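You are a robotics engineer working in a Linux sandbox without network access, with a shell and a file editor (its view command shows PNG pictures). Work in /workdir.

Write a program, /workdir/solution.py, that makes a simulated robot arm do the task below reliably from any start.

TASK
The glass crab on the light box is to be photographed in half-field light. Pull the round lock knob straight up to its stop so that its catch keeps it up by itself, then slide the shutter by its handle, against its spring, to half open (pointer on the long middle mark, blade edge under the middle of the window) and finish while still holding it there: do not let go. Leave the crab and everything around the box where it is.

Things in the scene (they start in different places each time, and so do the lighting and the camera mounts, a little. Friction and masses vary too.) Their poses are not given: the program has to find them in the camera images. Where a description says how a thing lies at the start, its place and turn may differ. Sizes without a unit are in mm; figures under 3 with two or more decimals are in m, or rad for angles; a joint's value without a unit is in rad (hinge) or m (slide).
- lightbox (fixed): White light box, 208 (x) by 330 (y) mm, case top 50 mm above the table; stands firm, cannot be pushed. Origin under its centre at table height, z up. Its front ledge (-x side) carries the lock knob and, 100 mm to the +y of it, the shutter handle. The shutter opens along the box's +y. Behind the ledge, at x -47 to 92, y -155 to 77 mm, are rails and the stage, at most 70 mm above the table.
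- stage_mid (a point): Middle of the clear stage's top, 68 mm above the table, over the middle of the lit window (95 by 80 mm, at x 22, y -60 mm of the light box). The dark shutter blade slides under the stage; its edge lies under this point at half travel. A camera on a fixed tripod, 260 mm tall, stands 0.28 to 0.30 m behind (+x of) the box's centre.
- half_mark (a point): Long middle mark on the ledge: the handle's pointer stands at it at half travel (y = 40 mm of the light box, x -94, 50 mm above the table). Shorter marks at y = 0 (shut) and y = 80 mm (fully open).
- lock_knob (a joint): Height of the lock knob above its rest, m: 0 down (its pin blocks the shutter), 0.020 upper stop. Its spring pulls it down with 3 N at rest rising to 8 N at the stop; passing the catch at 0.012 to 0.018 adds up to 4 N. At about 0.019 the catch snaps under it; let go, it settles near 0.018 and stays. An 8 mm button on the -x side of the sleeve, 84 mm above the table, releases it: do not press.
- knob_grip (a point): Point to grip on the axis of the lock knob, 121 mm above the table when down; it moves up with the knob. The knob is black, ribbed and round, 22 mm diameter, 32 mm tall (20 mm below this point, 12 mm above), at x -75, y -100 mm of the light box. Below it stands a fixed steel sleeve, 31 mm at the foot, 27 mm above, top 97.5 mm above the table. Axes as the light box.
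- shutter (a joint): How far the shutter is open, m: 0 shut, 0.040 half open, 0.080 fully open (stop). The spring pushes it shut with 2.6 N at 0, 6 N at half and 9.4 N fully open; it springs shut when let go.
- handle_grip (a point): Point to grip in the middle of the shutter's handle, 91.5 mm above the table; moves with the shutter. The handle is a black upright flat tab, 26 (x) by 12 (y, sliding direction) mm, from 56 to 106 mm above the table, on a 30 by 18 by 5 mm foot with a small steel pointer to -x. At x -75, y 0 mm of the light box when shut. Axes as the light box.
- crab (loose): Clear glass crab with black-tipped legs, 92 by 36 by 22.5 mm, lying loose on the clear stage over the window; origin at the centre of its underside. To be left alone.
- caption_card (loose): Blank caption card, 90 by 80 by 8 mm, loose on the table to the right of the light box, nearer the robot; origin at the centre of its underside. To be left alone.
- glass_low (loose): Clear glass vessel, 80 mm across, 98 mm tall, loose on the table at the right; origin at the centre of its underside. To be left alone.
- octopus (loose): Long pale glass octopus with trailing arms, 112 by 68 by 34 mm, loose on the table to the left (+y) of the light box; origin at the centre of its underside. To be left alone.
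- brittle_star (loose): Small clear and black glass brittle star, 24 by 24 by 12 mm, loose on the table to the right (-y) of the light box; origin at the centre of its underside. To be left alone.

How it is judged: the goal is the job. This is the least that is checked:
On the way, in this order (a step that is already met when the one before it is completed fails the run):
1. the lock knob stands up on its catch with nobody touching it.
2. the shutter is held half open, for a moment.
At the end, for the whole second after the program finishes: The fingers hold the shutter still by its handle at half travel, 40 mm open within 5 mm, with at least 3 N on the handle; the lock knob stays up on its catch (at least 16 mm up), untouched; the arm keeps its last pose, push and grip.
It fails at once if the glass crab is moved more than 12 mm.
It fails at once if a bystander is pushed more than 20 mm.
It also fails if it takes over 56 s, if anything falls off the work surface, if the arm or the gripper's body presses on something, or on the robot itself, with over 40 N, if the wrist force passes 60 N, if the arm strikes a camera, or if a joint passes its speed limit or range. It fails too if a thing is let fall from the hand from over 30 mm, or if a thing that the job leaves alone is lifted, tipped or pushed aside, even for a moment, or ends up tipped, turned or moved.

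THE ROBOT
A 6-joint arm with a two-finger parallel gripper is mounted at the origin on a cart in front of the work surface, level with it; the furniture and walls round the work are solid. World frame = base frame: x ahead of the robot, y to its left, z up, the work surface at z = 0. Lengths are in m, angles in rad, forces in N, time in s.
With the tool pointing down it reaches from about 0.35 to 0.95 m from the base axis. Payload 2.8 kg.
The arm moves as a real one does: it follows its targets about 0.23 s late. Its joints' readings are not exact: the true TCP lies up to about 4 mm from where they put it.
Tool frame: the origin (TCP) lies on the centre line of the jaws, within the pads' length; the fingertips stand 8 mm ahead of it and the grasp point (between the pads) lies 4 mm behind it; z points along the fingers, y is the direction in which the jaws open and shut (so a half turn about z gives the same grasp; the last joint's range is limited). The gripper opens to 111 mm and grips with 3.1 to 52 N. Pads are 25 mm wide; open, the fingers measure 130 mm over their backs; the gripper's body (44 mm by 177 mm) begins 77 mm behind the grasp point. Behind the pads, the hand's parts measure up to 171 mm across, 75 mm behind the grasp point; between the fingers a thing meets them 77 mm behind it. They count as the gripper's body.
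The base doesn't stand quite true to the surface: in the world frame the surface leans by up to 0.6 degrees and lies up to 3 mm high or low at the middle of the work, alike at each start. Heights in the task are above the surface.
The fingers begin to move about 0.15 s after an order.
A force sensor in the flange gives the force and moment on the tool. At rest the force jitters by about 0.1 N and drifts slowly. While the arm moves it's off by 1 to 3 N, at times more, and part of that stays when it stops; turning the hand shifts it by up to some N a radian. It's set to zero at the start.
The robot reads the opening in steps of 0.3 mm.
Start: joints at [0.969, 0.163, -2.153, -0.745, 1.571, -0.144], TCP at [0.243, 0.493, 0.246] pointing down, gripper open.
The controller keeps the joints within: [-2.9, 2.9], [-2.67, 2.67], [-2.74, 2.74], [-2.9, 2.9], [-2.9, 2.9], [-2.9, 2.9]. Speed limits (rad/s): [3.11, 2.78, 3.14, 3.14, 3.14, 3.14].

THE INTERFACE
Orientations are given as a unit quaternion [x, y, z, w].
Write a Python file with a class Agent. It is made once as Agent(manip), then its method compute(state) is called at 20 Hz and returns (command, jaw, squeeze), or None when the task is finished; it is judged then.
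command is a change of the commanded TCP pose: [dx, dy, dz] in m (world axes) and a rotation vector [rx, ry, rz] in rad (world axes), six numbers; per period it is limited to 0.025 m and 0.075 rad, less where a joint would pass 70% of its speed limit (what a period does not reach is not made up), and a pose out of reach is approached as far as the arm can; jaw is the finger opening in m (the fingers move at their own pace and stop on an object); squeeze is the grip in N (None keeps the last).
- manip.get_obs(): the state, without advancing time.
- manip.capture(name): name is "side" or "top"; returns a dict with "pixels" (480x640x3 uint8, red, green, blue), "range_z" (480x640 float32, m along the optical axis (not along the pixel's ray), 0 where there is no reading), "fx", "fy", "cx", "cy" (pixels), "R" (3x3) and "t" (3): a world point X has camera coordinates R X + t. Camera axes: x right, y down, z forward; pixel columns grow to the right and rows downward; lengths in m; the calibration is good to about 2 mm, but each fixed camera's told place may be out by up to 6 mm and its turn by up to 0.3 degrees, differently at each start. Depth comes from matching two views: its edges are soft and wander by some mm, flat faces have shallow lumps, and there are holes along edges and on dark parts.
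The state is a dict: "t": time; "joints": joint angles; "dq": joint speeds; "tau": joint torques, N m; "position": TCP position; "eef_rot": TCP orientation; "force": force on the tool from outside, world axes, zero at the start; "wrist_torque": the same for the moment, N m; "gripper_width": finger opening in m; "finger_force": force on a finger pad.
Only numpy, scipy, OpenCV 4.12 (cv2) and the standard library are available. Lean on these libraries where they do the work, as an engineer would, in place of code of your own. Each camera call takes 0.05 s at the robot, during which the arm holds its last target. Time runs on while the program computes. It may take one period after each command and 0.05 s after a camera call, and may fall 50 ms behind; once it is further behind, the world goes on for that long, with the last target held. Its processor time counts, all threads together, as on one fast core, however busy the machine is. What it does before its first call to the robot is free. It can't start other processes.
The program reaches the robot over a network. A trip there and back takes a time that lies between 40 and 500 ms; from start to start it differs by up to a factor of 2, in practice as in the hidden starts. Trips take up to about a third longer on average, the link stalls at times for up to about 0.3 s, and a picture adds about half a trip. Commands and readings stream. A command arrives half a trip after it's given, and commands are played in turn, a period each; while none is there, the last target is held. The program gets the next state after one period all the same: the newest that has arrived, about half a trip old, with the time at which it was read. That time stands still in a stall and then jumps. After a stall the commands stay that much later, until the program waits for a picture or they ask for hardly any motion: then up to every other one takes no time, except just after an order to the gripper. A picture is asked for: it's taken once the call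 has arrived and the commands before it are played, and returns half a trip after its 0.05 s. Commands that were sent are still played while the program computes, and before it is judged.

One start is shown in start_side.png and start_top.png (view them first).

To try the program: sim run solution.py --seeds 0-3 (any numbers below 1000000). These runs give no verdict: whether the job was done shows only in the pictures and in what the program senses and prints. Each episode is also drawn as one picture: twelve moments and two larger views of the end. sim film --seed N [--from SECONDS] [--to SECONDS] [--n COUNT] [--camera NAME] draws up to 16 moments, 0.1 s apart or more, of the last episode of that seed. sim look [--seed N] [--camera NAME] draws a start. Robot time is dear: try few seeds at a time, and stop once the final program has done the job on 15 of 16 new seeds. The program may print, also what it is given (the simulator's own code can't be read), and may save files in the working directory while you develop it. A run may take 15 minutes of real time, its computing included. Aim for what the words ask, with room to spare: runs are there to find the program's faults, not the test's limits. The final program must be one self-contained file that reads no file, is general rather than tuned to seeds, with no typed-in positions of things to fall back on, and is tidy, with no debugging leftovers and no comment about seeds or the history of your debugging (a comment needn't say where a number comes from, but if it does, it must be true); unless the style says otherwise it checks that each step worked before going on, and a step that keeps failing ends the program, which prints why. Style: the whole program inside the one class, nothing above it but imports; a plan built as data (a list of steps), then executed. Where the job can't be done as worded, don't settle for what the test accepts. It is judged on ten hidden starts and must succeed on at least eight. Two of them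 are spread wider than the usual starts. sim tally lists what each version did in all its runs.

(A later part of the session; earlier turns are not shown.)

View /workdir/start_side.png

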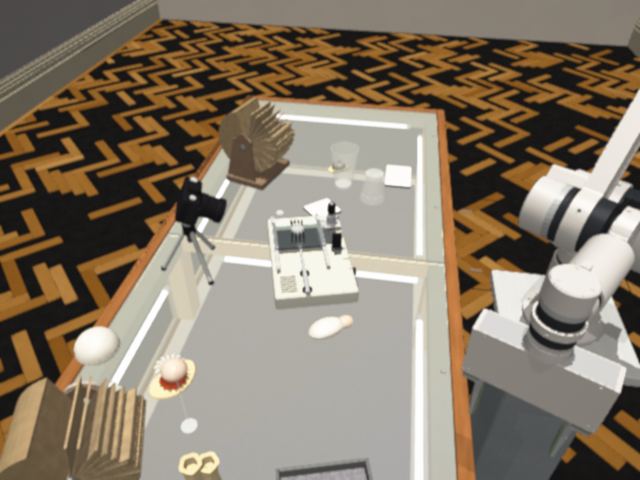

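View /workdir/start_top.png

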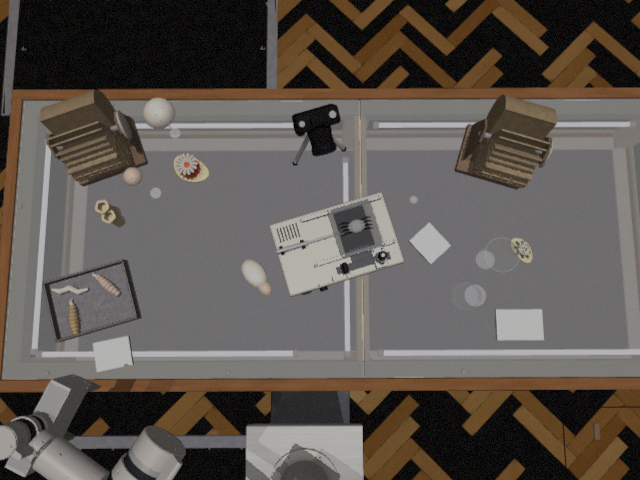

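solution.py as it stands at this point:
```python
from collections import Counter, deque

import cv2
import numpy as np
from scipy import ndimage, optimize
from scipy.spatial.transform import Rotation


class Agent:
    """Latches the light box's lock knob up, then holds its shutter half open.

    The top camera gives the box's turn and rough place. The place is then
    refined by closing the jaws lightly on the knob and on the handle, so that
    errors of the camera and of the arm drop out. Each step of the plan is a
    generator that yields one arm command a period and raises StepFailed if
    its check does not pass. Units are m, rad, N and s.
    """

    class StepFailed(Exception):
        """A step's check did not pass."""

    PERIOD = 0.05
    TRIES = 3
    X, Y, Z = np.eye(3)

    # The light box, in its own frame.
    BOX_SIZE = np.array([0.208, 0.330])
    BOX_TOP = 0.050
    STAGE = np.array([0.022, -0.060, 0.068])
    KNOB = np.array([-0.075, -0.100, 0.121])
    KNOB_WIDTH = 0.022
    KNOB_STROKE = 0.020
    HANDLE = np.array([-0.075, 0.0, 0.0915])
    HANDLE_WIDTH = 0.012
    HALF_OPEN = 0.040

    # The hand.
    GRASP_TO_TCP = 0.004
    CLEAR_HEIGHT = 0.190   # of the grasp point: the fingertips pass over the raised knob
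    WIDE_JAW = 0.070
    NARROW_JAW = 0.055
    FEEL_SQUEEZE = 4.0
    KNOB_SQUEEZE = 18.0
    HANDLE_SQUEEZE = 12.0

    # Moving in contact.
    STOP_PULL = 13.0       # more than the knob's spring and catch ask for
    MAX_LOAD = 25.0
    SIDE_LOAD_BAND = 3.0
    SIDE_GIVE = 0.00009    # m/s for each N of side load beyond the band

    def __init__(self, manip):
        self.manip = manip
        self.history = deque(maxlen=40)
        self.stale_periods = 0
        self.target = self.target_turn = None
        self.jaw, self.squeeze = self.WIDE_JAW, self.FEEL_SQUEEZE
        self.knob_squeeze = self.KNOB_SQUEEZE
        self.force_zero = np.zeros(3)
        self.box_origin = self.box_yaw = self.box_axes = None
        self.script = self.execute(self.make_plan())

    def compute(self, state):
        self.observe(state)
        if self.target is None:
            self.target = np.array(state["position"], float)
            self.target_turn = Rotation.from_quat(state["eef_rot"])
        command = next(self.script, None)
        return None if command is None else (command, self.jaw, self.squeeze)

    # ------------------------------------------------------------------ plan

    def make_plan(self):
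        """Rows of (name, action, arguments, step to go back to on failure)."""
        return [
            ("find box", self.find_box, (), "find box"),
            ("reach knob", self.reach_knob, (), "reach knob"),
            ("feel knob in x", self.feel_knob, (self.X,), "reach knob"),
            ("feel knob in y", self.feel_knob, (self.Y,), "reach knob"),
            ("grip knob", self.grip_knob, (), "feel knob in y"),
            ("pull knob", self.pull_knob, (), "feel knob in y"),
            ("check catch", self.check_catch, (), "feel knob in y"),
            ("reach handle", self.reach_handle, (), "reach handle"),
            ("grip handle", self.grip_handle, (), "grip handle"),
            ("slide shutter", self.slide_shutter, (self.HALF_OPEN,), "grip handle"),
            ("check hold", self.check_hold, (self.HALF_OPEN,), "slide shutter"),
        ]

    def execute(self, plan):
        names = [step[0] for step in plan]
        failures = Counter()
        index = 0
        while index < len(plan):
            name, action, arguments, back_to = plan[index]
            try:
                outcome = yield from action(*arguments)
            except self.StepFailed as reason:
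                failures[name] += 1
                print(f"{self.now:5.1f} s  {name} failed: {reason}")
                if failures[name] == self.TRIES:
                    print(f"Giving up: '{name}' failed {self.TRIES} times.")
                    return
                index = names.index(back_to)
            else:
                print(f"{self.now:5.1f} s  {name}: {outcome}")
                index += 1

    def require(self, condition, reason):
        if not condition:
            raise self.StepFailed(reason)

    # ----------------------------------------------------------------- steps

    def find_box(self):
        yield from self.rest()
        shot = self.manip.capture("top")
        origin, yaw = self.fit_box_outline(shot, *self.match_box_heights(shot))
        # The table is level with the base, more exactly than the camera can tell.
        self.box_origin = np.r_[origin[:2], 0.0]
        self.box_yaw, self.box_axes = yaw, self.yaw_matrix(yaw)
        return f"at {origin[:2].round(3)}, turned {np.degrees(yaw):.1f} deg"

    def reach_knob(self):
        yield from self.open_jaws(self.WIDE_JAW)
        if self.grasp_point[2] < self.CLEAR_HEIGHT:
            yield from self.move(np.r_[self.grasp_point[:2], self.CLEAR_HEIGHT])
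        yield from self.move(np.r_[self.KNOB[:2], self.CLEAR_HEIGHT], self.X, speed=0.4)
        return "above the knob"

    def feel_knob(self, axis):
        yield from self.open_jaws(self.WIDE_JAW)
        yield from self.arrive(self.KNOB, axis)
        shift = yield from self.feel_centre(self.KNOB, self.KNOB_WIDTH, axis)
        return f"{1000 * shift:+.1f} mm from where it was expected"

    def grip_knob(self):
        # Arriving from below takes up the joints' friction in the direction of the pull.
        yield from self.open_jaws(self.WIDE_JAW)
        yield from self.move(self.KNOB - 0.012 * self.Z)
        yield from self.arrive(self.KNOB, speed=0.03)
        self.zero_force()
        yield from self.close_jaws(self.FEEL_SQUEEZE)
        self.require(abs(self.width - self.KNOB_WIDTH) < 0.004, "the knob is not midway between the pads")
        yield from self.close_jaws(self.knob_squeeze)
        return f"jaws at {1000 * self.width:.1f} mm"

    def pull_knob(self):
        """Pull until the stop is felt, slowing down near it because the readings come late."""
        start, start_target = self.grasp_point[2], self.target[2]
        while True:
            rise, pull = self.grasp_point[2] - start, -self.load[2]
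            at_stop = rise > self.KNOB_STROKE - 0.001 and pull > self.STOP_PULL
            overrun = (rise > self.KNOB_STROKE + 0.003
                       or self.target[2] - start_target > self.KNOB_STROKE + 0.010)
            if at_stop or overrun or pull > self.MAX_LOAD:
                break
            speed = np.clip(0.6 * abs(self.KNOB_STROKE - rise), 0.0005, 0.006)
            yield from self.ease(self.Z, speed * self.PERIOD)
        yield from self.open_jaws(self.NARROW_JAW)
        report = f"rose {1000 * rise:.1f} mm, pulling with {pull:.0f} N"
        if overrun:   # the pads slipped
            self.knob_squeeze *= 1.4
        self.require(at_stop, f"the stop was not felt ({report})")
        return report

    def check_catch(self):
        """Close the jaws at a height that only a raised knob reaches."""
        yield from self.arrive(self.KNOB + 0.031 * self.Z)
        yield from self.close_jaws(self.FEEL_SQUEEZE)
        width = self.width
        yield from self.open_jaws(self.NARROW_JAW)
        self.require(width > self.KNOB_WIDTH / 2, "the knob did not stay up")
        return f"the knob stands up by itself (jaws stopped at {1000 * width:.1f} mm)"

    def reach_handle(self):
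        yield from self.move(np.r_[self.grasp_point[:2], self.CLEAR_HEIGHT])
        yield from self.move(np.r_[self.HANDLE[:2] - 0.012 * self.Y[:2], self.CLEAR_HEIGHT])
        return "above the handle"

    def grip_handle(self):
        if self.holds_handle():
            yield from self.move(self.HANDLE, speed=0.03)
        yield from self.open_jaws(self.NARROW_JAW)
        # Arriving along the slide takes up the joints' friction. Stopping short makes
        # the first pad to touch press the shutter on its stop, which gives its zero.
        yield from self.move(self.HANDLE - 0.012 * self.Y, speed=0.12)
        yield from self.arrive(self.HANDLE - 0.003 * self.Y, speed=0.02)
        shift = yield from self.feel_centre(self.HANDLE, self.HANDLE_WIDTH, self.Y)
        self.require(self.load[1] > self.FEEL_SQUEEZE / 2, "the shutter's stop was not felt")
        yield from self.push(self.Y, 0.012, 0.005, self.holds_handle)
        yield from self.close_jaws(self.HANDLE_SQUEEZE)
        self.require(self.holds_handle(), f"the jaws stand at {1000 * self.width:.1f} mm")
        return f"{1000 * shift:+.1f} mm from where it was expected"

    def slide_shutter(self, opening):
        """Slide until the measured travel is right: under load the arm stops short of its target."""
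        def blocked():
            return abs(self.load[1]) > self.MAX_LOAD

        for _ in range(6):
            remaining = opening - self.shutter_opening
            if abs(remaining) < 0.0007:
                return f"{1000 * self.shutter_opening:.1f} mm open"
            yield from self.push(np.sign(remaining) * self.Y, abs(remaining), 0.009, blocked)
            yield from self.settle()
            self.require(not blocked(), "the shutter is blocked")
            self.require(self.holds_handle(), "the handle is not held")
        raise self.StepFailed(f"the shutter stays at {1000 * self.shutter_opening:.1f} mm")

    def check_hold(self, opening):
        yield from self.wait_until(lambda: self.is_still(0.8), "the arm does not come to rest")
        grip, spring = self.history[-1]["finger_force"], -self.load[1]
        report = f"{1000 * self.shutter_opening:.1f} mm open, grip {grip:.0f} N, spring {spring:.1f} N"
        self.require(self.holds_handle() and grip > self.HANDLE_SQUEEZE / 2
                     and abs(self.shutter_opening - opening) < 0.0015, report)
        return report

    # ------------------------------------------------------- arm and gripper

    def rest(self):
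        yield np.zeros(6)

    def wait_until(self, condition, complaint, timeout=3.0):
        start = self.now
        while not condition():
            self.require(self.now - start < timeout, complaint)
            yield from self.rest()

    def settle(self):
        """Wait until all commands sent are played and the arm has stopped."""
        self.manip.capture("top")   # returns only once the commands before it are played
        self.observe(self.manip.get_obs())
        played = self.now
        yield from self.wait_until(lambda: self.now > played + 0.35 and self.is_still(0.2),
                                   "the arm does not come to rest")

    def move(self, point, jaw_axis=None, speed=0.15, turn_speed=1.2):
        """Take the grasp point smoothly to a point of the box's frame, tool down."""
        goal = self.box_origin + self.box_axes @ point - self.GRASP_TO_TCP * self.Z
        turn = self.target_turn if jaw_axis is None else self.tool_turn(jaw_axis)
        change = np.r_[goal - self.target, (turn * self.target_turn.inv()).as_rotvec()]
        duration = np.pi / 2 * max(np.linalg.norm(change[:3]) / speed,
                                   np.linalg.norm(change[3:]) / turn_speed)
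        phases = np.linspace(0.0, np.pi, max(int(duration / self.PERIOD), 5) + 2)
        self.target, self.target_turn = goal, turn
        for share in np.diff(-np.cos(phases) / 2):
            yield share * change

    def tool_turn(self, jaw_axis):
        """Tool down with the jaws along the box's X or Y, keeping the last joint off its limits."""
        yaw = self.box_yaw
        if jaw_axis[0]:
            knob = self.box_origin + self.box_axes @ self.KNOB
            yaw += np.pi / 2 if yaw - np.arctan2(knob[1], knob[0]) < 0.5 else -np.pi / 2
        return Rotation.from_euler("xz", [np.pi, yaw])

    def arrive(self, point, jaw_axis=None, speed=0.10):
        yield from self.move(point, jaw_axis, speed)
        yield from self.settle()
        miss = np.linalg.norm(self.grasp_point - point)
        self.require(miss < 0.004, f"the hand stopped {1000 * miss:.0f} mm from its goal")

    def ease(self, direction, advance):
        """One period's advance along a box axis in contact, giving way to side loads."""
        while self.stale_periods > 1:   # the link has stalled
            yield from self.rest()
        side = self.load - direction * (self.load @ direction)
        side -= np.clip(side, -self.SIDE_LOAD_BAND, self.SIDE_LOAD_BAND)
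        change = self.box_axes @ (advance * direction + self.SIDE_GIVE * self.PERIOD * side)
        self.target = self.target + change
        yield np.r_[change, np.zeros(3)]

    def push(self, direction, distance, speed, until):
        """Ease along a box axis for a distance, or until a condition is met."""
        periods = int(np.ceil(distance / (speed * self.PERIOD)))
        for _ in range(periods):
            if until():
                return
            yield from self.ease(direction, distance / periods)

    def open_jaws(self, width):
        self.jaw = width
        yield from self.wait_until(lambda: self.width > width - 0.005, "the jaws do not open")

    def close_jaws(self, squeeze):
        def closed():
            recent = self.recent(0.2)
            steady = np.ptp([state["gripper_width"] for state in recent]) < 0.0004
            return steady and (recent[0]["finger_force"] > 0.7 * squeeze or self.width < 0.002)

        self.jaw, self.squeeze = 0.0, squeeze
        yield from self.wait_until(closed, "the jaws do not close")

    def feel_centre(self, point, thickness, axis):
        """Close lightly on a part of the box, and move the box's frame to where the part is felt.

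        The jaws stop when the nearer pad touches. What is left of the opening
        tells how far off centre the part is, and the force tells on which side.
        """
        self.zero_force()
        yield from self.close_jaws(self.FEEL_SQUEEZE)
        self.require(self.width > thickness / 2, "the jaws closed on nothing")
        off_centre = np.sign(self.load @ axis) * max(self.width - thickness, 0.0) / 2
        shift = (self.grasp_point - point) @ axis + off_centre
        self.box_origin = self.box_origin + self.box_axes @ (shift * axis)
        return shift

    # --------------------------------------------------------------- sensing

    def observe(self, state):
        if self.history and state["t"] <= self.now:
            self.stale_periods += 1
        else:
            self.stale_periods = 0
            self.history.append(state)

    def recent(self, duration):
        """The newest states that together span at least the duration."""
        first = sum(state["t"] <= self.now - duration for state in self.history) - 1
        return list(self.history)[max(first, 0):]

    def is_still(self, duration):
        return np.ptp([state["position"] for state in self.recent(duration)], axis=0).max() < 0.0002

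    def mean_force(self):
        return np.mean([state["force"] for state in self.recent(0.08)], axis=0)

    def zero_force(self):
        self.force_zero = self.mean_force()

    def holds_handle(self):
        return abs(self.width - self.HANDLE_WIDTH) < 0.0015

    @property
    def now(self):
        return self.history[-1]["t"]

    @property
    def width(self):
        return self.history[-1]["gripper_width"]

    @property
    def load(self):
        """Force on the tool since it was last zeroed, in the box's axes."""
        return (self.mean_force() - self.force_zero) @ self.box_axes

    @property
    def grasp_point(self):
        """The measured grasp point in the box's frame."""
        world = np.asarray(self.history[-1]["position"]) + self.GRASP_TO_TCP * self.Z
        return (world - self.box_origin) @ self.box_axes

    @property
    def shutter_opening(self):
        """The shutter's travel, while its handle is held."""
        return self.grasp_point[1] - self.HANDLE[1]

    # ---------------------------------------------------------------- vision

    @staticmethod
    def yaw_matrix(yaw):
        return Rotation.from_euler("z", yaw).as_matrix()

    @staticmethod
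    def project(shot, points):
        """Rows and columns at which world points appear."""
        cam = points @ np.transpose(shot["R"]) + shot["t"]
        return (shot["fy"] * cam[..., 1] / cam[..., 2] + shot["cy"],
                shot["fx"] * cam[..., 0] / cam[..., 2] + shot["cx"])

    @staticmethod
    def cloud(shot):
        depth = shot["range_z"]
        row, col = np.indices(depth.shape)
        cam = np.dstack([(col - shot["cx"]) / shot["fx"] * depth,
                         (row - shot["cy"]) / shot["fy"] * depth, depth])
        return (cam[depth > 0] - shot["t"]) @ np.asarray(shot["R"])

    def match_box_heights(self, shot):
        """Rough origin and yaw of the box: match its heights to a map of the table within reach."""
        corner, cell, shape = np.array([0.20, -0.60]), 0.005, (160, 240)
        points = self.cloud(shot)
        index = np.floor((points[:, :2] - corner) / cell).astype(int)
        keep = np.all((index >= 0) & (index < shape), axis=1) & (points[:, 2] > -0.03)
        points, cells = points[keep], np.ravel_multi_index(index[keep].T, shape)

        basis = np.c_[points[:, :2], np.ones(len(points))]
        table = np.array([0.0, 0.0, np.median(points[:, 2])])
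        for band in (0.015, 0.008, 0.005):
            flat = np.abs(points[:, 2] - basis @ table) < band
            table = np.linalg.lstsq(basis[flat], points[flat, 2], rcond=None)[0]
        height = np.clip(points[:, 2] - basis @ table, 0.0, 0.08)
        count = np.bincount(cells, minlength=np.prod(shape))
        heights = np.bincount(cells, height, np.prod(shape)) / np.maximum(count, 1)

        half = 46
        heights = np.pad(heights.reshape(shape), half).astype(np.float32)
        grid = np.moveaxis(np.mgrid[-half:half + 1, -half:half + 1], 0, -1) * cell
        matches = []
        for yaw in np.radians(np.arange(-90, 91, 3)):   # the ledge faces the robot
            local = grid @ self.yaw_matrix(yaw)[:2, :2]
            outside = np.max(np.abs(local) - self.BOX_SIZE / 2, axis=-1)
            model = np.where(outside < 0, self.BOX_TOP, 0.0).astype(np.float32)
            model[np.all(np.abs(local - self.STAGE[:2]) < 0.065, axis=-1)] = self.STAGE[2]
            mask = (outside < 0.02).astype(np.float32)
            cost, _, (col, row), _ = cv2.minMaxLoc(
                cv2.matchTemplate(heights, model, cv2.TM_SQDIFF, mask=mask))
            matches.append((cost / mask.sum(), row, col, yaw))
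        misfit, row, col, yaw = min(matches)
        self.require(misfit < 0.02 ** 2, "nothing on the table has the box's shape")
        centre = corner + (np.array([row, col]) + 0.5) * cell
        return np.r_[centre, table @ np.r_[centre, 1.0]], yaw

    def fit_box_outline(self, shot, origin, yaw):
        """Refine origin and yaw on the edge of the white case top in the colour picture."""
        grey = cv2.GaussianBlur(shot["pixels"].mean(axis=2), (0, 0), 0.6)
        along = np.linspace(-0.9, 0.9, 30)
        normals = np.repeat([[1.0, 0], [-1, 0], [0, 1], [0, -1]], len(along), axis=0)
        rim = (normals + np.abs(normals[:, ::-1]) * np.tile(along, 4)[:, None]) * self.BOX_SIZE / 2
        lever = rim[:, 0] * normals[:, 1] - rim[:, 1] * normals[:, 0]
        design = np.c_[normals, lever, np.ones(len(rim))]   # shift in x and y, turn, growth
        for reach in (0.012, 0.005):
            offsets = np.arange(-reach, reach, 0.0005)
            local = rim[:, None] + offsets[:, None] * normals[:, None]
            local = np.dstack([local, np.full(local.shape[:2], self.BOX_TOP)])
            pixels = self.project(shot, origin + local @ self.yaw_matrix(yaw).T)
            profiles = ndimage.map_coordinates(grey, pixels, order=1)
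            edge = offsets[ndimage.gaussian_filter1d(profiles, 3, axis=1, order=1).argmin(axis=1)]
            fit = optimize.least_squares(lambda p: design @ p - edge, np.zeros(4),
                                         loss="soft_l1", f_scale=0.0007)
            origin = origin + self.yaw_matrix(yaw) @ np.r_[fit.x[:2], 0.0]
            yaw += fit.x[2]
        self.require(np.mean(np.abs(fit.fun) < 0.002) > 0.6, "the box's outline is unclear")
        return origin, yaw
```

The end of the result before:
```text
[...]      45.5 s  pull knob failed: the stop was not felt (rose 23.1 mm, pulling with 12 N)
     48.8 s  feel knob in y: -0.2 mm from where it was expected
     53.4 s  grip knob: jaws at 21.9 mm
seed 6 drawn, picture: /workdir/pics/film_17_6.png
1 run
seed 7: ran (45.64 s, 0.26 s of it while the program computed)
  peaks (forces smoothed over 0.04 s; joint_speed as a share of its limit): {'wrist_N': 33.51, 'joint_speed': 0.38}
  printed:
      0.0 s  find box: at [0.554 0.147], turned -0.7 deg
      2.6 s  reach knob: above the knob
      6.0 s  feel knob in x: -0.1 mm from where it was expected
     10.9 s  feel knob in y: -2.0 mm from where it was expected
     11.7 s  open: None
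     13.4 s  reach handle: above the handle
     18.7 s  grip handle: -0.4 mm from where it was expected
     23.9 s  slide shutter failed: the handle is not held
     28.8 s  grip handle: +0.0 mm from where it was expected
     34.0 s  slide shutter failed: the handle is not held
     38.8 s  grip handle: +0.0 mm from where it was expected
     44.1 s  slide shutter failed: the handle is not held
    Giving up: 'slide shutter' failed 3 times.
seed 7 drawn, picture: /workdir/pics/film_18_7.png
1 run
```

```bash
cd /workdir; python3 - <<'E'
s=open('solution.py').read()
def rep(a,b):
    global s
    assert s.count(a)==1,a
    s=s.replace(a,b)
rep('''            at_stop = rise > self.KNOB_STROKE - 0.001 and pull > self.STOP_PULL
            overrun = (rise > self.KNOB_STROKE + 0.003
                       or self.target[2] - start_target > self.KNOB_STROKE + 0.010)
            if at_stop or overrun or pull > self.MAX_LOAD:
''','''            at_stop = pull > (self.STOP_PULL if rise > self.KNOB_STROKE - 0.001 else self.MAX_PULL)
            overrun = (rise > self.KNOB_STROKE + 0.003
                       or self.target[2] - start_target > self.KNOB_STROKE + 0.010)
            if at_stop or overrun:
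''')
rep("        if overrun:   # the pads slipped\n","        if not at_stop:   # the pads slipped: grip harder next time\n")
rep("    MAX_LOAD = 25.0\n","    MAX_PULL = 22.0\n    MAX_PUSH = 18.0\n")
rep("return abs(self.load[1]) > self.MAX_LOAD","return -self.load[1] > self.MAX_PUSH or self.width > self.HANDLE_WIDTH + 0.003")
open('solution.py','w').write(s)
E
sed -n 1,235p solution.py; sim run solution.py --seeds 100-105
```

```text
from collections import Counter, deque

import cv2
import numpy as np
from scipy import ndimage, optimize
from scipy.spatial.transform import Rotation


class Agent:
    """Latches the light box's lock knob up, then holds its shutter half open.

    The top camera gives the box's turn and rough place. The place is then
    refined by closing the jaws lightly on the knob and on the handle, so that
    errors of the camera and of the arm drop out. Each step of the plan is a
    generator that yields one arm command a period and raises StepFailed if
    its check does not pass. Units are m, rad, N and s.
    """

    class StepFailed(Exception):
        """A step's check did not pass."""

    PERIOD = 0.05
    TRIES = 3
    X, Y, Z = np.eye(3)

    # The light box, in its own frame.
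    BOX_SIZE = np.array([0.208, 0.330])
    BOX_TOP = 0.050
    STAGE = np.array([0.022, -0.060, 0.068])
    KNOB = np.array([-0.075, -0.100, 0.121])
    KNOB_WIDTH = 0.022
    KNOB_STROKE = 0.020
    HANDLE = np.array([-0.075, 0.0, 0.0915])
    HANDLE_WIDTH = 0.012
    HALF_OPEN = 0.040

    # The hand.
    GRASP_TO_TCP = 0.004
    CLEAR_HEIGHT = 0.190   # of the grasp point: the fingertips pass over the raised knob
    WIDE_JAW = 0.070
    NARROW_JAW = 0.055
    FEEL_SQUEEZE = 4.0
    KNOB_SQUEEZE = 18.0
    HANDLE_SQUEEZE = 12.0

    # Moving in contact.
    STOP_PULL = 13.0       # more than the knob's spring and catch ask for
    MAX_PULL = 22.0
    MAX_PUSH = 18.0
    SIDE_LOAD_BAND = 3.0
    SIDE_GIVE = 0.00009    # m/s for each N of side load beyond the band

    def __init__(self, manip):
        self.manip = manip
        self.history = deque(maxlen=40)
        self.stale_periods = 0
        self.target = self.target_turn = None
        self.jaw, self.squeeze = self.WIDE_JAW, self.FEEL_SQUEEZE
        self.knob_squeeze = self.KNOB_SQUEEZE
        self.force_zero = np.zeros(3)
        self.box_origin = self.box_yaw = self.box_axes = None
        self.script = self.execute(self.make_plan())

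    def compute(self, state):
        self.observe(state)
        if self.target is None:
            self.target = np.array(state["position"], float)
            self.target_turn = Rotation.from_quat(state["eef_rot"])
        command = next(self.script, None)
        return None if command is None else (command, self.jaw, self.squeeze)

    # ------------------------------------------------------------------ plan

    def make_plan(self):
        """Rows of (name, action, arguments, step to go back to on failure)."""
        return [
            ("find box", self.find_box, (), "find box"),
            ("reach knob", self.reach_knob, (), "reach knob"),
            ("feel knob in x", self.feel_knob, (self.X,), "reach knob"),
            ("feel knob in y", self.feel_knob, (self.Y,), "reach knob"),
            ("grip knob", self.grip_knob, (), "feel knob in y"),
            ("pull knob", self.pull_knob, (), "feel knob in y"),
            ("check catch", self.check_catch, (), "feel knob in y"),
            ("reach handle", self.reach_handle, (), "reach handle"),
            ("grip handle", self.grip_handle, (), "grip handle"),
            ("slide shutter", self.slide_shutter, (self.HALF_OPEN,), "grip handle"),
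            ("check hold", self.check_hold, (self.HALF_OPEN,), "slide shutter"),
        ]

    def execute(self, plan):
        names = [step[0] for step in plan]
        failures = Counter()
        index = 0
        while index < len(plan):
            name, action, arguments, back_to = plan[index]
            try:
                outcome = yield from action(*arguments)
            except self.StepFailed as reason:
                failures[name] += 1
                print(f"{self.now:5.1f} s  {name} failed: {reason}")
                if failures[name] == self.TRIES:
                    print(f"Giving up: '{name}' failed {self.TRIES} times.")
                    return
                index = names.index(back_to)
            else:
                print(f"{self.now:5.1f} s  {name}: {outcome}")
                index += 1

    def require(self, condition, reason):
        if not condition:
            raise self.StepFailed(reason)

    # ----------------------------------------------------------------- steps

    def find_box(self):
        yield from self.rest()
        shot = self.manip.capture("top")
        origin, yaw = self.fit_box_outline(shot, *self.match_box_heights(shot))
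        # The table is level with the base, more exactly than the camera can tell.
        self.box_origin = np.r_[origin[:2], 0.0]
        self.box_yaw, self.box_axes = yaw, self.yaw_matrix(yaw)
        return f"at {origin[:2].round(3)}, turned {np.degrees(yaw):.1f} deg"

    def reach_knob(self):
        yield from self.open_jaws(self.WIDE_JAW)
        if self.grasp_point[2] < self.CLEAR_HEIGHT:
            yield from self.move(np.r_[self.grasp_point[:2], self.CLEAR_HEIGHT])
        yield from self.move(np.r_[self.KNOB[:2], self.CLEAR_HEIGHT], self.X, speed=0.4)
        return "above the knob"

    def feel_knob(self, axis):
        yield from self.open_jaws(self.WIDE_JAW)
        yield from self.arrive(self.KNOB, axis)
        shift = yield from self.feel_centre(self.KNOB, self.KNOB_WIDTH, axis)
        return f"{1000 * shift:+.1f} mm from where it was expected"

    def grip_knob(self):
        # Arriving from below takes up the joints' friction in the direction of the pull.
        yield from self.open_jaws(self.WIDE_JAW)
        yield from self.move(self.KNOB - 0.012 * self.Z)
        yield from self.arrive(self.KNOB, speed=0.03)
        self.zero_force()
        yield from self.close_jaws(self.FEEL_SQUEEZE)
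        self.require(abs(self.width - self.KNOB_WIDTH) < 0.004, "the knob is not midway between the pads")
        yield from self.close_jaws(self.knob_squeeze)
        return f"jaws at {1000 * self.width:.1f} mm"

    def pull_knob(self):
        """Pull until the stop is felt, slowing down near it because the readings come late."""
        start, start_target = self.grasp_point[2], self.target[2]
        while True:
            rise, pull = self.grasp_point[2] - start, -self.load[2]
            at_stop = pull > (self.STOP_PULL if rise > self.KNOB_STROKE - 0.001 else self.MAX_PULL)
            overrun = (rise > self.KNOB_STROKE + 0.003
                       or self.target[2] - start_target > self.KNOB_STROKE + 0.010)
            if at_stop or overrun:
                break
            speed = np.clip(0.6 * abs(self.KNOB_STROKE - rise), 0.0005, 0.006)
            yield from self.ease(self.Z, speed * self.PERIOD)
        yield from self.open_jaws(self.NARROW_JAW)
        report = f"rose {1000 * rise:.1f} mm, pulling with {pull:.0f} N"
        if not at_stop:   # the pads slipped: grip harder next time
            self.knob_squeeze *= 1.4
        self.require(at_stop, f"the stop was not felt ({report})")
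        return report

    def check_catch(self):
        """Close the jaws at a height that only a raised knob reaches."""
        yield from self.arrive(self.KNOB + 0.031 * self.Z)
        yield from self.close_jaws(self.FEEL_SQUEEZE)
        width = self.width
        yield from self.open_jaws(self.NARROW_JAW)
        self.require(width > self.KNOB_WIDTH / 2, "the knob did not stay up")
        return f"the knob stands up by itself (jaws stopped at {1000 * width:.1f} mm)"

    def reach_handle(self):
        yield from self.move(np.r_[self.grasp_point[:2], self.CLEAR_HEIGHT])
        yield from self.move(np.r_[self.HANDLE[:2] - 0.012 * self.Y[:2], self.CLEAR_HEIGHT])
        return "above the handle"

    def grip_handle(self):
        if self.holds_handle():
            yield from self.move(self.HANDLE, speed=0.03)
        yield from self.open_jaws(self.NARROW_JAW)
        # Arriving along the slide takes up the joints' friction. Stopping short makes
        # the first pad to touch press the shutter on its stop, which gives its zero.
        yield from self.move(self.HANDLE - 0.012 * self.Y, speed=0.12)
        yield from self.arrive(self.HANDLE - 0.003 * self.Y, speed=0.02)
        shift = yield from self.feel_centre(self.HANDLE, self.HANDLE_WIDTH, self.Y)
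        self.require(self.load[1] > self.FEEL_SQUEEZE / 2, "the shutter's stop was not felt")
        yield from self.push(self.Y, 0.012, 0.005, self.holds_handle)
        yield from self.close_jaws(self.HANDLE_SQUEEZE)
        self.require(self.holds_handle(), f"the jaws stand at {1000 * self.width:.1f} mm")
        return f"{1000 * shift:+.1f} mm from where it was expected"

    def slide_shutter(self, opening):
        """Slide until the measured travel is right: under load the arm stops short of its target."""
        def blocked():
            return -self.load[1] > self.MAX_PUSH or self.width > self.HANDLE_WIDTH + 0.003

        for _ in range(6):
            remaining = opening - self.shutter_opening
            if abs(remaining) < 0.0007:
                return f"{1000 * self.shutter_opening:.1f} mm open"
            yield from self.push(np.sign(remaining) * self.Y, abs(remaining), 0.009, blocked)
            yield from self.settle()
            self.require(not blocked(), "the shutter is blocked")
            self.require(self.holds_handle(), "the handle is not held")
        raise self.StepFailed(f"the shutter stays at {1000 * self.shutter_opening:.1f} mm")

    def check_hold(self, opening):
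        yield from self.wait_until(lambda: self.is_still(0.8), "the arm does not come to rest")
        grip, spring = self.history[-1]["finger_force"], -self.load[1]
        report = f"{1000 * self.shutter_opening:.1f} mm open, grip {grip:.0f} N, spring {spring:.1f} N"
        self.require(self.holds_handle() and grip > self.HANDLE_SQUEEZE / 2
                     and abs(self.shutter_opening - opening) < 0.0015, report)
        return report

    # ------------------------------------------------------- arm and gripper

    def rest(self):
        yield np.zeros(6)

    def wait_until(self, condition, complaint, timeout=3.0):
        start = self.now
        while not condition():
            self.require(self.now - start < timeout, complaint)
            yield from self.rest()

    def settle(self):
        """Wait until all commands sent are played and the arm has stopped."""
        self.manip.capture("top")   # returns only once the commands before it are played
        self.observe(self.manip.get_obs())
        played = self.now
        yield from self.wait_until(lambda: self.now > played + 0.35 and self.is_still(0.2),
seed 100: ran (40.61 s, 0.29 s of it while the program computed)
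  peaks (forces smoothed over 0.04 s; joint_speed as a share of its limit): {'wrist_N': 19.95, 'joint_speed': 0.39}
  printed:
      0.0 s  find box: at [0.533 0.096], turned -1.2 deg
      2.7 s  reach knob: above the knob
      6.1 s  feel knob in x: +2.6 mm from where it was expected
     11.1 s  feel knob in y: +6.2 mm from where it was expected
     15.1 s  grip knob: jaws at 21.7 mm
     23.6 s  pull knob: rose 20.1 mm, pulling with 13 N
     26.4 s  check catch: the knob stands up by itself (jaws stopped at 21.7 mm)
     27.8 s  reach handle: above the handle
     33.3 s  grip handle: +0.3 mm from where it was expected
     38.6 s  slide shutter: 40.2 mm open
     39.1 s  check hold: 40.2 mm open, grip 12 N, spring 6.3 N
seed 101: ran (42.18 s, 0.26 s of it while the program computed)
  peaks (forces smoothed over 0.04 s; joint_speed as a share of its limit): {'wrist_N': 27.22, 'joint_speed': 0.35}
  printed:
      0.0 s  find box: at [ 0.627 -0.104], turned -4.3 deg
      3.6 s  reach knob: above the knob
      6.9 s  feel knob in x: -0.2 mm from where it was expected
     11.8 s  feel knob in y: -1.7 mm from where it was expected
     15.8 s  grip knob: jaws at 21.7 mm
     25.7 s  pull knob: rose 20.2 mm, pulling with 15 N
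     28.4 s  check catch: the knob stands up by itself (jaws stopped at 21.7 mm)
     29.8 s  reach handle: above the handle
     34.8 s  grip handle: -0.5 mm from where it was expected
     40.0 s  slide shutter: 40.1 mm open
     40.7 s  check hold: 40.1 mm open, grip 12 N, spring 6.9 N
seed 102: ran (39.12 s, 0.27 s of it while the program computed)
  peaks (forces smoothed over 0.04 s; joint_speed as a share of its limit): {'wrist_N': 19.12, 'joint_speed': 0.37}
  printed:
      0.0 s  find box: at [ 0.625 -0.004], turned -33.4 deg
      2.9 s  reach knob: above the knob
      6.2 s  feel knob in x: -0.7 mm from where it was expected
     10.7 s  feel knob in y: -9.1 mm from where it was expected
     15.2 s  grip knob: jaws at 21.7 mm
     22.6 s  pull knob: rose 20.1 mm, pulling with 13 N
     25.6 s  check catch: the knob stands up by itself (jaws stopped at 21.7 mm)
     26.9 s  reach handle: above the handle
     31.9 s  grip handle: -0.4 mm from where it was expected
     37.0 s  slide shutter: 39.6 mm open
     37.6 s  check hold: 39.7 mm open, grip 12 N, spring 6.7 N
seed 103: ran (38.74 s, 0.29 s of it while the program computed)
  peaks (forces smoothed over 0.04 s; joint_speed as a share of its limit): {'wrist_N': 22.0, 'joint_speed': 0.4}
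  printed:
      0.0 s  find box: at [0.582 0.089], turned 7.1 deg
      2.9 s  reach knob: above the knob
      6.4 s  feel knob in x: -0.8 mm from where it was expected
     11.1 s  feel knob in y: -13.3 mm from where it was expected
     15.0 s  grip knob: jaws at 21.7 mm
     22.2 s  pull knob: rose 20.1 mm, pulling with 13 N
     25.1 s  check catch: the knob stands up by itself (jaws stopped at 21.9 mm)
     26.4 s  reach handle: above the handle
     31.4 s  grip handle: -0.4 mm from where it was expected
     36.6 s  slide shutter: 40.0 mm open
     37.2 s  check hold: 40.0 mm open, grip 12 N, spring 5.5 N
seed 104: ran (39.1 s, 0.23 s of it while the program computed)
  peaks (forces smoothed over 0.04 s; joint_speed as a share of its limit): {'wrist_N': 17.86, 'joint_speed': 0.36}
  printed:
      0.0 s  find box: at [0.558 0.03 ], turned -23.8 deg
      2.8 s  reach knob: above the knob
      6.0 s  feel knob in x: +7.0 mm from where it was expected
     10.8 s  feel knob in y: -0.5 mm from where it was expected
     14.9 s  grip knob: jaws at 21.7 mm
     22.5 s  pull knob: rose 20.1 mm, pulling with 13 N
     25.4 s  check catch: the knob stands up by itself (jaws stopped at 21.7 mm)
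     26.7 s  reach handle: above the handle
     31.8 s  grip handle: -0.2 mm from where it was expected
     37.0 s  slide shutter: 39.9 mm open
     37.6 s  check hold: 40.0 mm open, grip 12 N, spring 6.4 N
seed 105: ran (41.2 s, 0.25 s of it while the program computed)
  peaks (forces smoothed over 0.04 s; joint_speed as a share of its limit): {'wrist_N': 19.88, 'joint_speed': 0.36}
  printed:
      0.0 s  find box: at [0.626 0.023], turned -1.7 deg
      3.1 s  reach knob: above the knob
      6.4 s  feel knob in x: -4.3 mm from where it was expected
     11.4 s  feel knob in y: -12.7 mm from where it was expected
     15.7 s  grip knob: jaws at 21.7 mm
     23.9 s  pull knob: rose 20.1 mm, pulling with 14 N
     27.3 s  check catch: the knob stands up by itself (jaws stopped at 21.7 mm)
     28.6 s  reach handle: above the handle
     33.8 s  grip handle: -0.5 mm from where it was expected
     39.1 s  slide shutter: 40.1 mm open
     39.7 s  check hold: 40.1 mm open, grip 12 N, spring 6.1 N
seed 100 drawn, picture: /workdir/pics/film_24_100.png
seed 101 drawn, picture: /workdir/pics/film_24_101.png
seed 102 drawn, picture: /workdir/pics/film_24_102.png
seed 103 drawn, picture: /workdir/pics/film_24_103.png
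seed 104 drawn, picture: /workdir/pics/film_24_104.png
seed 105 drawn, picture: /workdir/pics/film_24_105.png
6 run
```

```bash
cd /workdir; sim run solution.py --seeds 106-115 > out.txt; grep -E "^seed.*(ran|stop)|peaks|find box|feel|pull|catch|hold|fail|Giving" out.txt | cut -c1-130; sim tally
python3 - <<'E'
import cv2,glob,numpy as np
fs=sorted(glob.glob('pics/film_*_1[01][0-9].png'),key=lambda f:f[-7:])
ims=[cv2.resize(cv2.imread(f)[675+110:675+320,170:450],None,fx=1.75,fy=1.75,interpolation=cv2.INTER_CUBIC) for f in fs]
for f,i in zip(fs,ims): cv2.putText(i,f[-7:-4],(5,20),0,.7,(0,255,255),2)
cv2.imwrite('a.png',np.vstack([np.hstack(ims[i:i+4]) for i in range(0,16,4)]))
E
```

View /workdir/a.png

```text
seed 106: ran (46.81 s, 0.39 s of it while the program computed)
  peaks (forces smoothed over 0.04 s; joint_speed as a share of its limit): {'wrist_N': 27.09, 'joint_speed': 0.36}
      0.0 s  find box: at [ 0.646 -0.076], turned 13.8 deg
      7.5 s  feel knob in x: +4.4 mm from where it was expected
     12.8 s  feel knob in y: +0.2 mm from where it was expected
     28.4 s  pull knob: rose 20.0 mm, pulling with 13 N
     31.7 s  check catch: the knob stands up by itself (jaws stopped at 21.7 mm)
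     45.2 s  check hold: 40.0 mm open, grip 12 N, spring 7.0 N
seed 107: ran (40.68 s, 0.32 s of it while the program computed)
  peaks (forces smoothed over 0.04 s; joint_speed as a share of its limit): {'wrist_N': 24.6, 'joint_speed': 0.4}
      0.0 s  find box: at [ 0.533 -0.046], turned 2.0 deg
      6.9 s  feel knob in x: -0.3 mm from where it was expected
     11.7 s  feel knob in y: +2.2 mm from where it was expected
     23.7 s  pull knob: rose 20.1 mm, pulling with 13 N
     26.5 s  check catch: the knob stands up by itself (jaws stopped at 21.7 mm)
     39.1 s  check hold: 40.4 mm open, grip 12 N, spring 5.7 N
seed 108: ran (39.78 s, 0.27 s of it while the program computed)
  peaks (forces smoothed over 0.04 s; joint_speed as a share of its limit): {'wrist_N': 18.59, 'joint_speed': 0.37}
      0.0 s  find box: at [0.573 0.082], turned -22.4 deg
      6.0 s  feel knob in x: +0.0 mm from where it was expected
     10.8 s  feel knob in y: +1.1 mm from where it was expected
     22.8 s  pull knob: rose 20.1 mm, pulling with 13 N
     25.7 s  check catch: the knob stands up by itself (jaws stopped at 21.7 mm)
     38.2 s  check hold: 39.9 mm open, grip 12 N, spring 6.1 N
seed 109: ran (40.54 s, 0.31 s of it while the program computed)
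  peaks (forces smoothed over 0.04 s; joint_speed as a share of its limit): {'wrist_N': 17.48, 'joint_speed': 0.37}
      0.0 s  find box: at [0.675 0.023], turned -24.7 deg
      6.6 s  feel knob in x: +1.0 mm from where it was expected
     11.4 s  feel knob in y: +6.7 mm from where it was expected
     23.3 s  pull knob: rose 20.1 mm, pulling with 13 N
     26.3 s  check catch: the knob stands up by itself (jaws stopped at 21.7 mm)
     38.9 s  check hold: 39.6 mm open, grip 12 N, spring 6.5 N
seed 110: ran (42.77 s, 0.28 s of it while the program computed)
  peaks (forces smoothed over 0.04 s; joint_speed as a share of its limit): {'wrist_N': 17.4, 'joint_speed': 0.36}
      0.0 s  find box: at [ 0.553 -0.079], turned 14.9 deg
      7.1 s  feel knob in x: +7.8 mm from where it was expected
     12.2 s  feel knob in y: -4.3 mm from where it was expected
     25.2 s  pull knob: rose 20.0 mm, pulling with 13 N
     28.8 s  check catch: the knob stands up by itself (jaws stopped at 21.7 mm)
     41.2 s  check hold: 39.7 mm open, grip 12 N, spring 6.3 N
seed 111: ran (40.95 s, 0.23 s of it while the program computed)
  peaks (forces smoothed over 0.04 s; joint_speed as a share of its limit): {'wrist_N': 21.88, 'joint_speed': 0.36}
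      0.0 s  find box: at [ 0.634 -0.131], turned 18.6 deg
      7.0 s  feel knob in x: +4.8 mm from where it was expected
     12.1 s  feel knob in y: +2.1 mm from where it was expected
     23.3 s  pull knob: rose 20.1 mm, pulling with 13 N
     26.4 s  check catch: the knob stands up by itself (jaws stopped at 21.7 mm)
     39.5 s  check hold: 40.0 mm open, grip 12 N, spring 6.3 N
seed 112: ran (39.68 s, 0.3 s of it while the program computed)
  peaks (forces smoothed over 0.04 s; joint_speed as a share of its limit): {'wrist_N': 24.8, 'joint_speed': 0.44}
      0.0 s  find box: at [0.551 0.134], turned 15.7 deg
      6.0 s  feel knob in x: -1.9 mm from where it was expected
     10.6 s  feel knob in y: -7.7 mm from where it was expected
     22.7 s  pull knob: rose 20.1 mm, pulling with 14 N
     25.9 s  check catch: the knob stands up by itself (jaws stopped at 21.7 mm)
     38.2 s  check hold: 39.8 mm open, grip 12 N, spring 7.0 N
seed 113: ran (41.62 s, 0.31 s of it while the program computed)
  peaks (forces smoothed over 0.04 s; joint_speed as a share of its limit): {'wrist_N': 25.48, 'joint_speed': 0.39}
      0.0 s  find box: at [ 0.521 -0.119], turned -8.6 deg
      7.0 s  feel knob in x: -4.8 mm from where it was expected
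     11.7 s  feel knob in y: -6.3 mm from where it was expected
     24.3 s  pull knob: rose 20.0 mm, pulling with 13 N
     27.2 s  check catch: the knob stands up by itself (jaws stopped at 21.7 mm)
     40.1 s  check hold: 40.0 mm open, grip 12 N, spring 6.4 N
seed 114: ran (42.83 s, 0.23 s of it while the program computed)
  peaks (forces smoothed over 0.04 s; joint_speed as a share of its limit): {'wrist_N': 22.15, 'joint_speed': 0.37}
      0.0 s  find box: at [ 0.647 -0.045], turned -12.4 deg
      6.4 s  feel knob in x: +8.4 mm from where it was expected
     11.7 s  feel knob in y: +3.4 mm from where it was expected
     25.6 s  pull knob: rose 20.2 mm, pulling with 14 N
     28.6 s  check catch: the knob stands up by itself (jaws stopped at 21.7 mm)
     41.4 s  check hold: 39.9 mm open, grip 12 N, spring 6.6 N
seed 115: ran (40.99 s, 0.27 s of it while the program computed)
  peaks (forces smoothed over 0.04 s; joint_speed as a share of its limit): {'wrist_N': 25.16, 'joint_speed': 0.37}
      0.0 s  find box: at [ 0.629 -0.038], turned -4.6 deg
      6.7 s  feel knob in x: +2.7 mm from where it was expected
     11.8 s  feel knob in y: -0.9 mm from where it was expected
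     24.2 s  pull knob: rose 20.1 mm, pulling with 13 N
     27.4 s  check catch: the knob stands up by itself (jaws stopped at 21.7 mm)
     39.5 s  check hold: 40.0 mm open, grip 12 N, spring 6.2 N
version 1, cap.py: 6 runs, on seeds 0-5; peak wrist force 0 N, highest fall 0 mm, largest shift of a thing to be left alone 0 mm
version 2, exp.py: 1 runs, on seeds 0; peak wrist force 30 N, highest fall 0 mm, largest shift of a thing to be left alone 0 mm
version 3, dev.py: 2 runs, on seeds 0-1; peak wrist force 25 N, highest fall 0 mm, largest shift of a thing to be left alone 0 mm
version 4, dev.py: 2 runs, on seeds 4-5; peak wrist force 36 N, highest fall 0 mm, largest shift of a thing to be left alone 0 mm
version 5, zt.py: 2 runs, on seeds 2-3; peak wrist force 11 N, highest fall 0 mm, largest shift of a thing to be left alone 0 mm
version 6, dev.py: 3 runs, on seeds 2-4; peak wrist force 32 N, highest fall 0 mm, largest shift of a thing to be left alone 0 mm
version 7, f1.py: 1 runs, on seeds 6; peak wrist force 13 N, highest fall 0 mm, largest shift of a thing to be left alone 0 mm
version 8, f2.py: 1 runs, on seeds 7; peak wrist force 34 N, highest fall 0 mm, largest shift of a thing to be left alone 0 mm
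version 9, solution.py as it stands: 16 runs, on seeds 100-115; peak wrist force 27 N, highest fall 0 mm, largest shift of a thing to be left alone 0 mm
```

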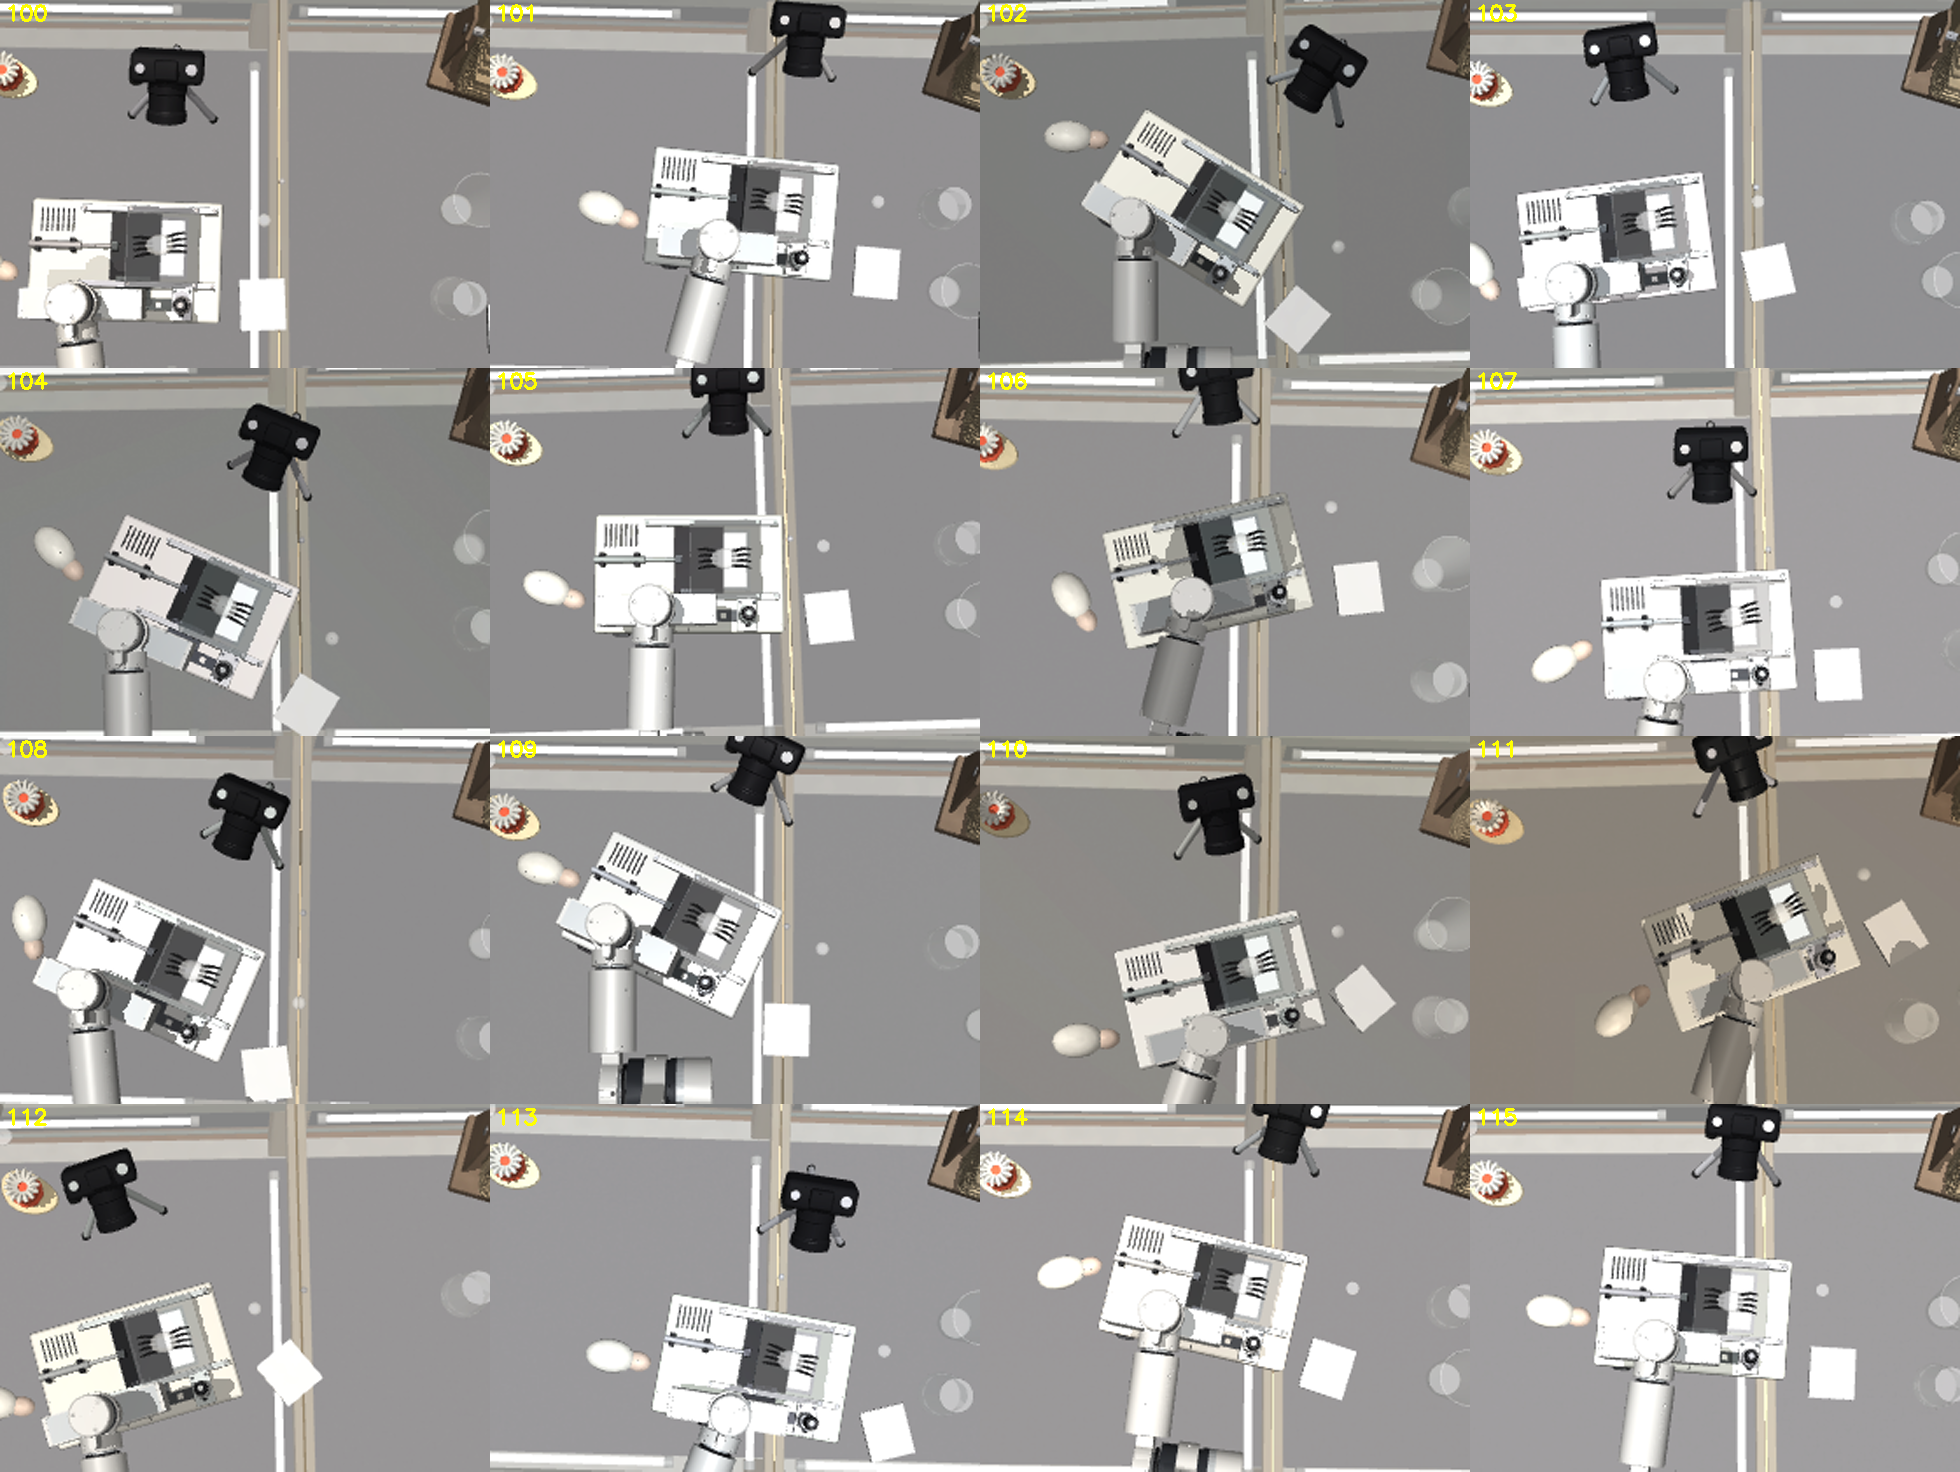

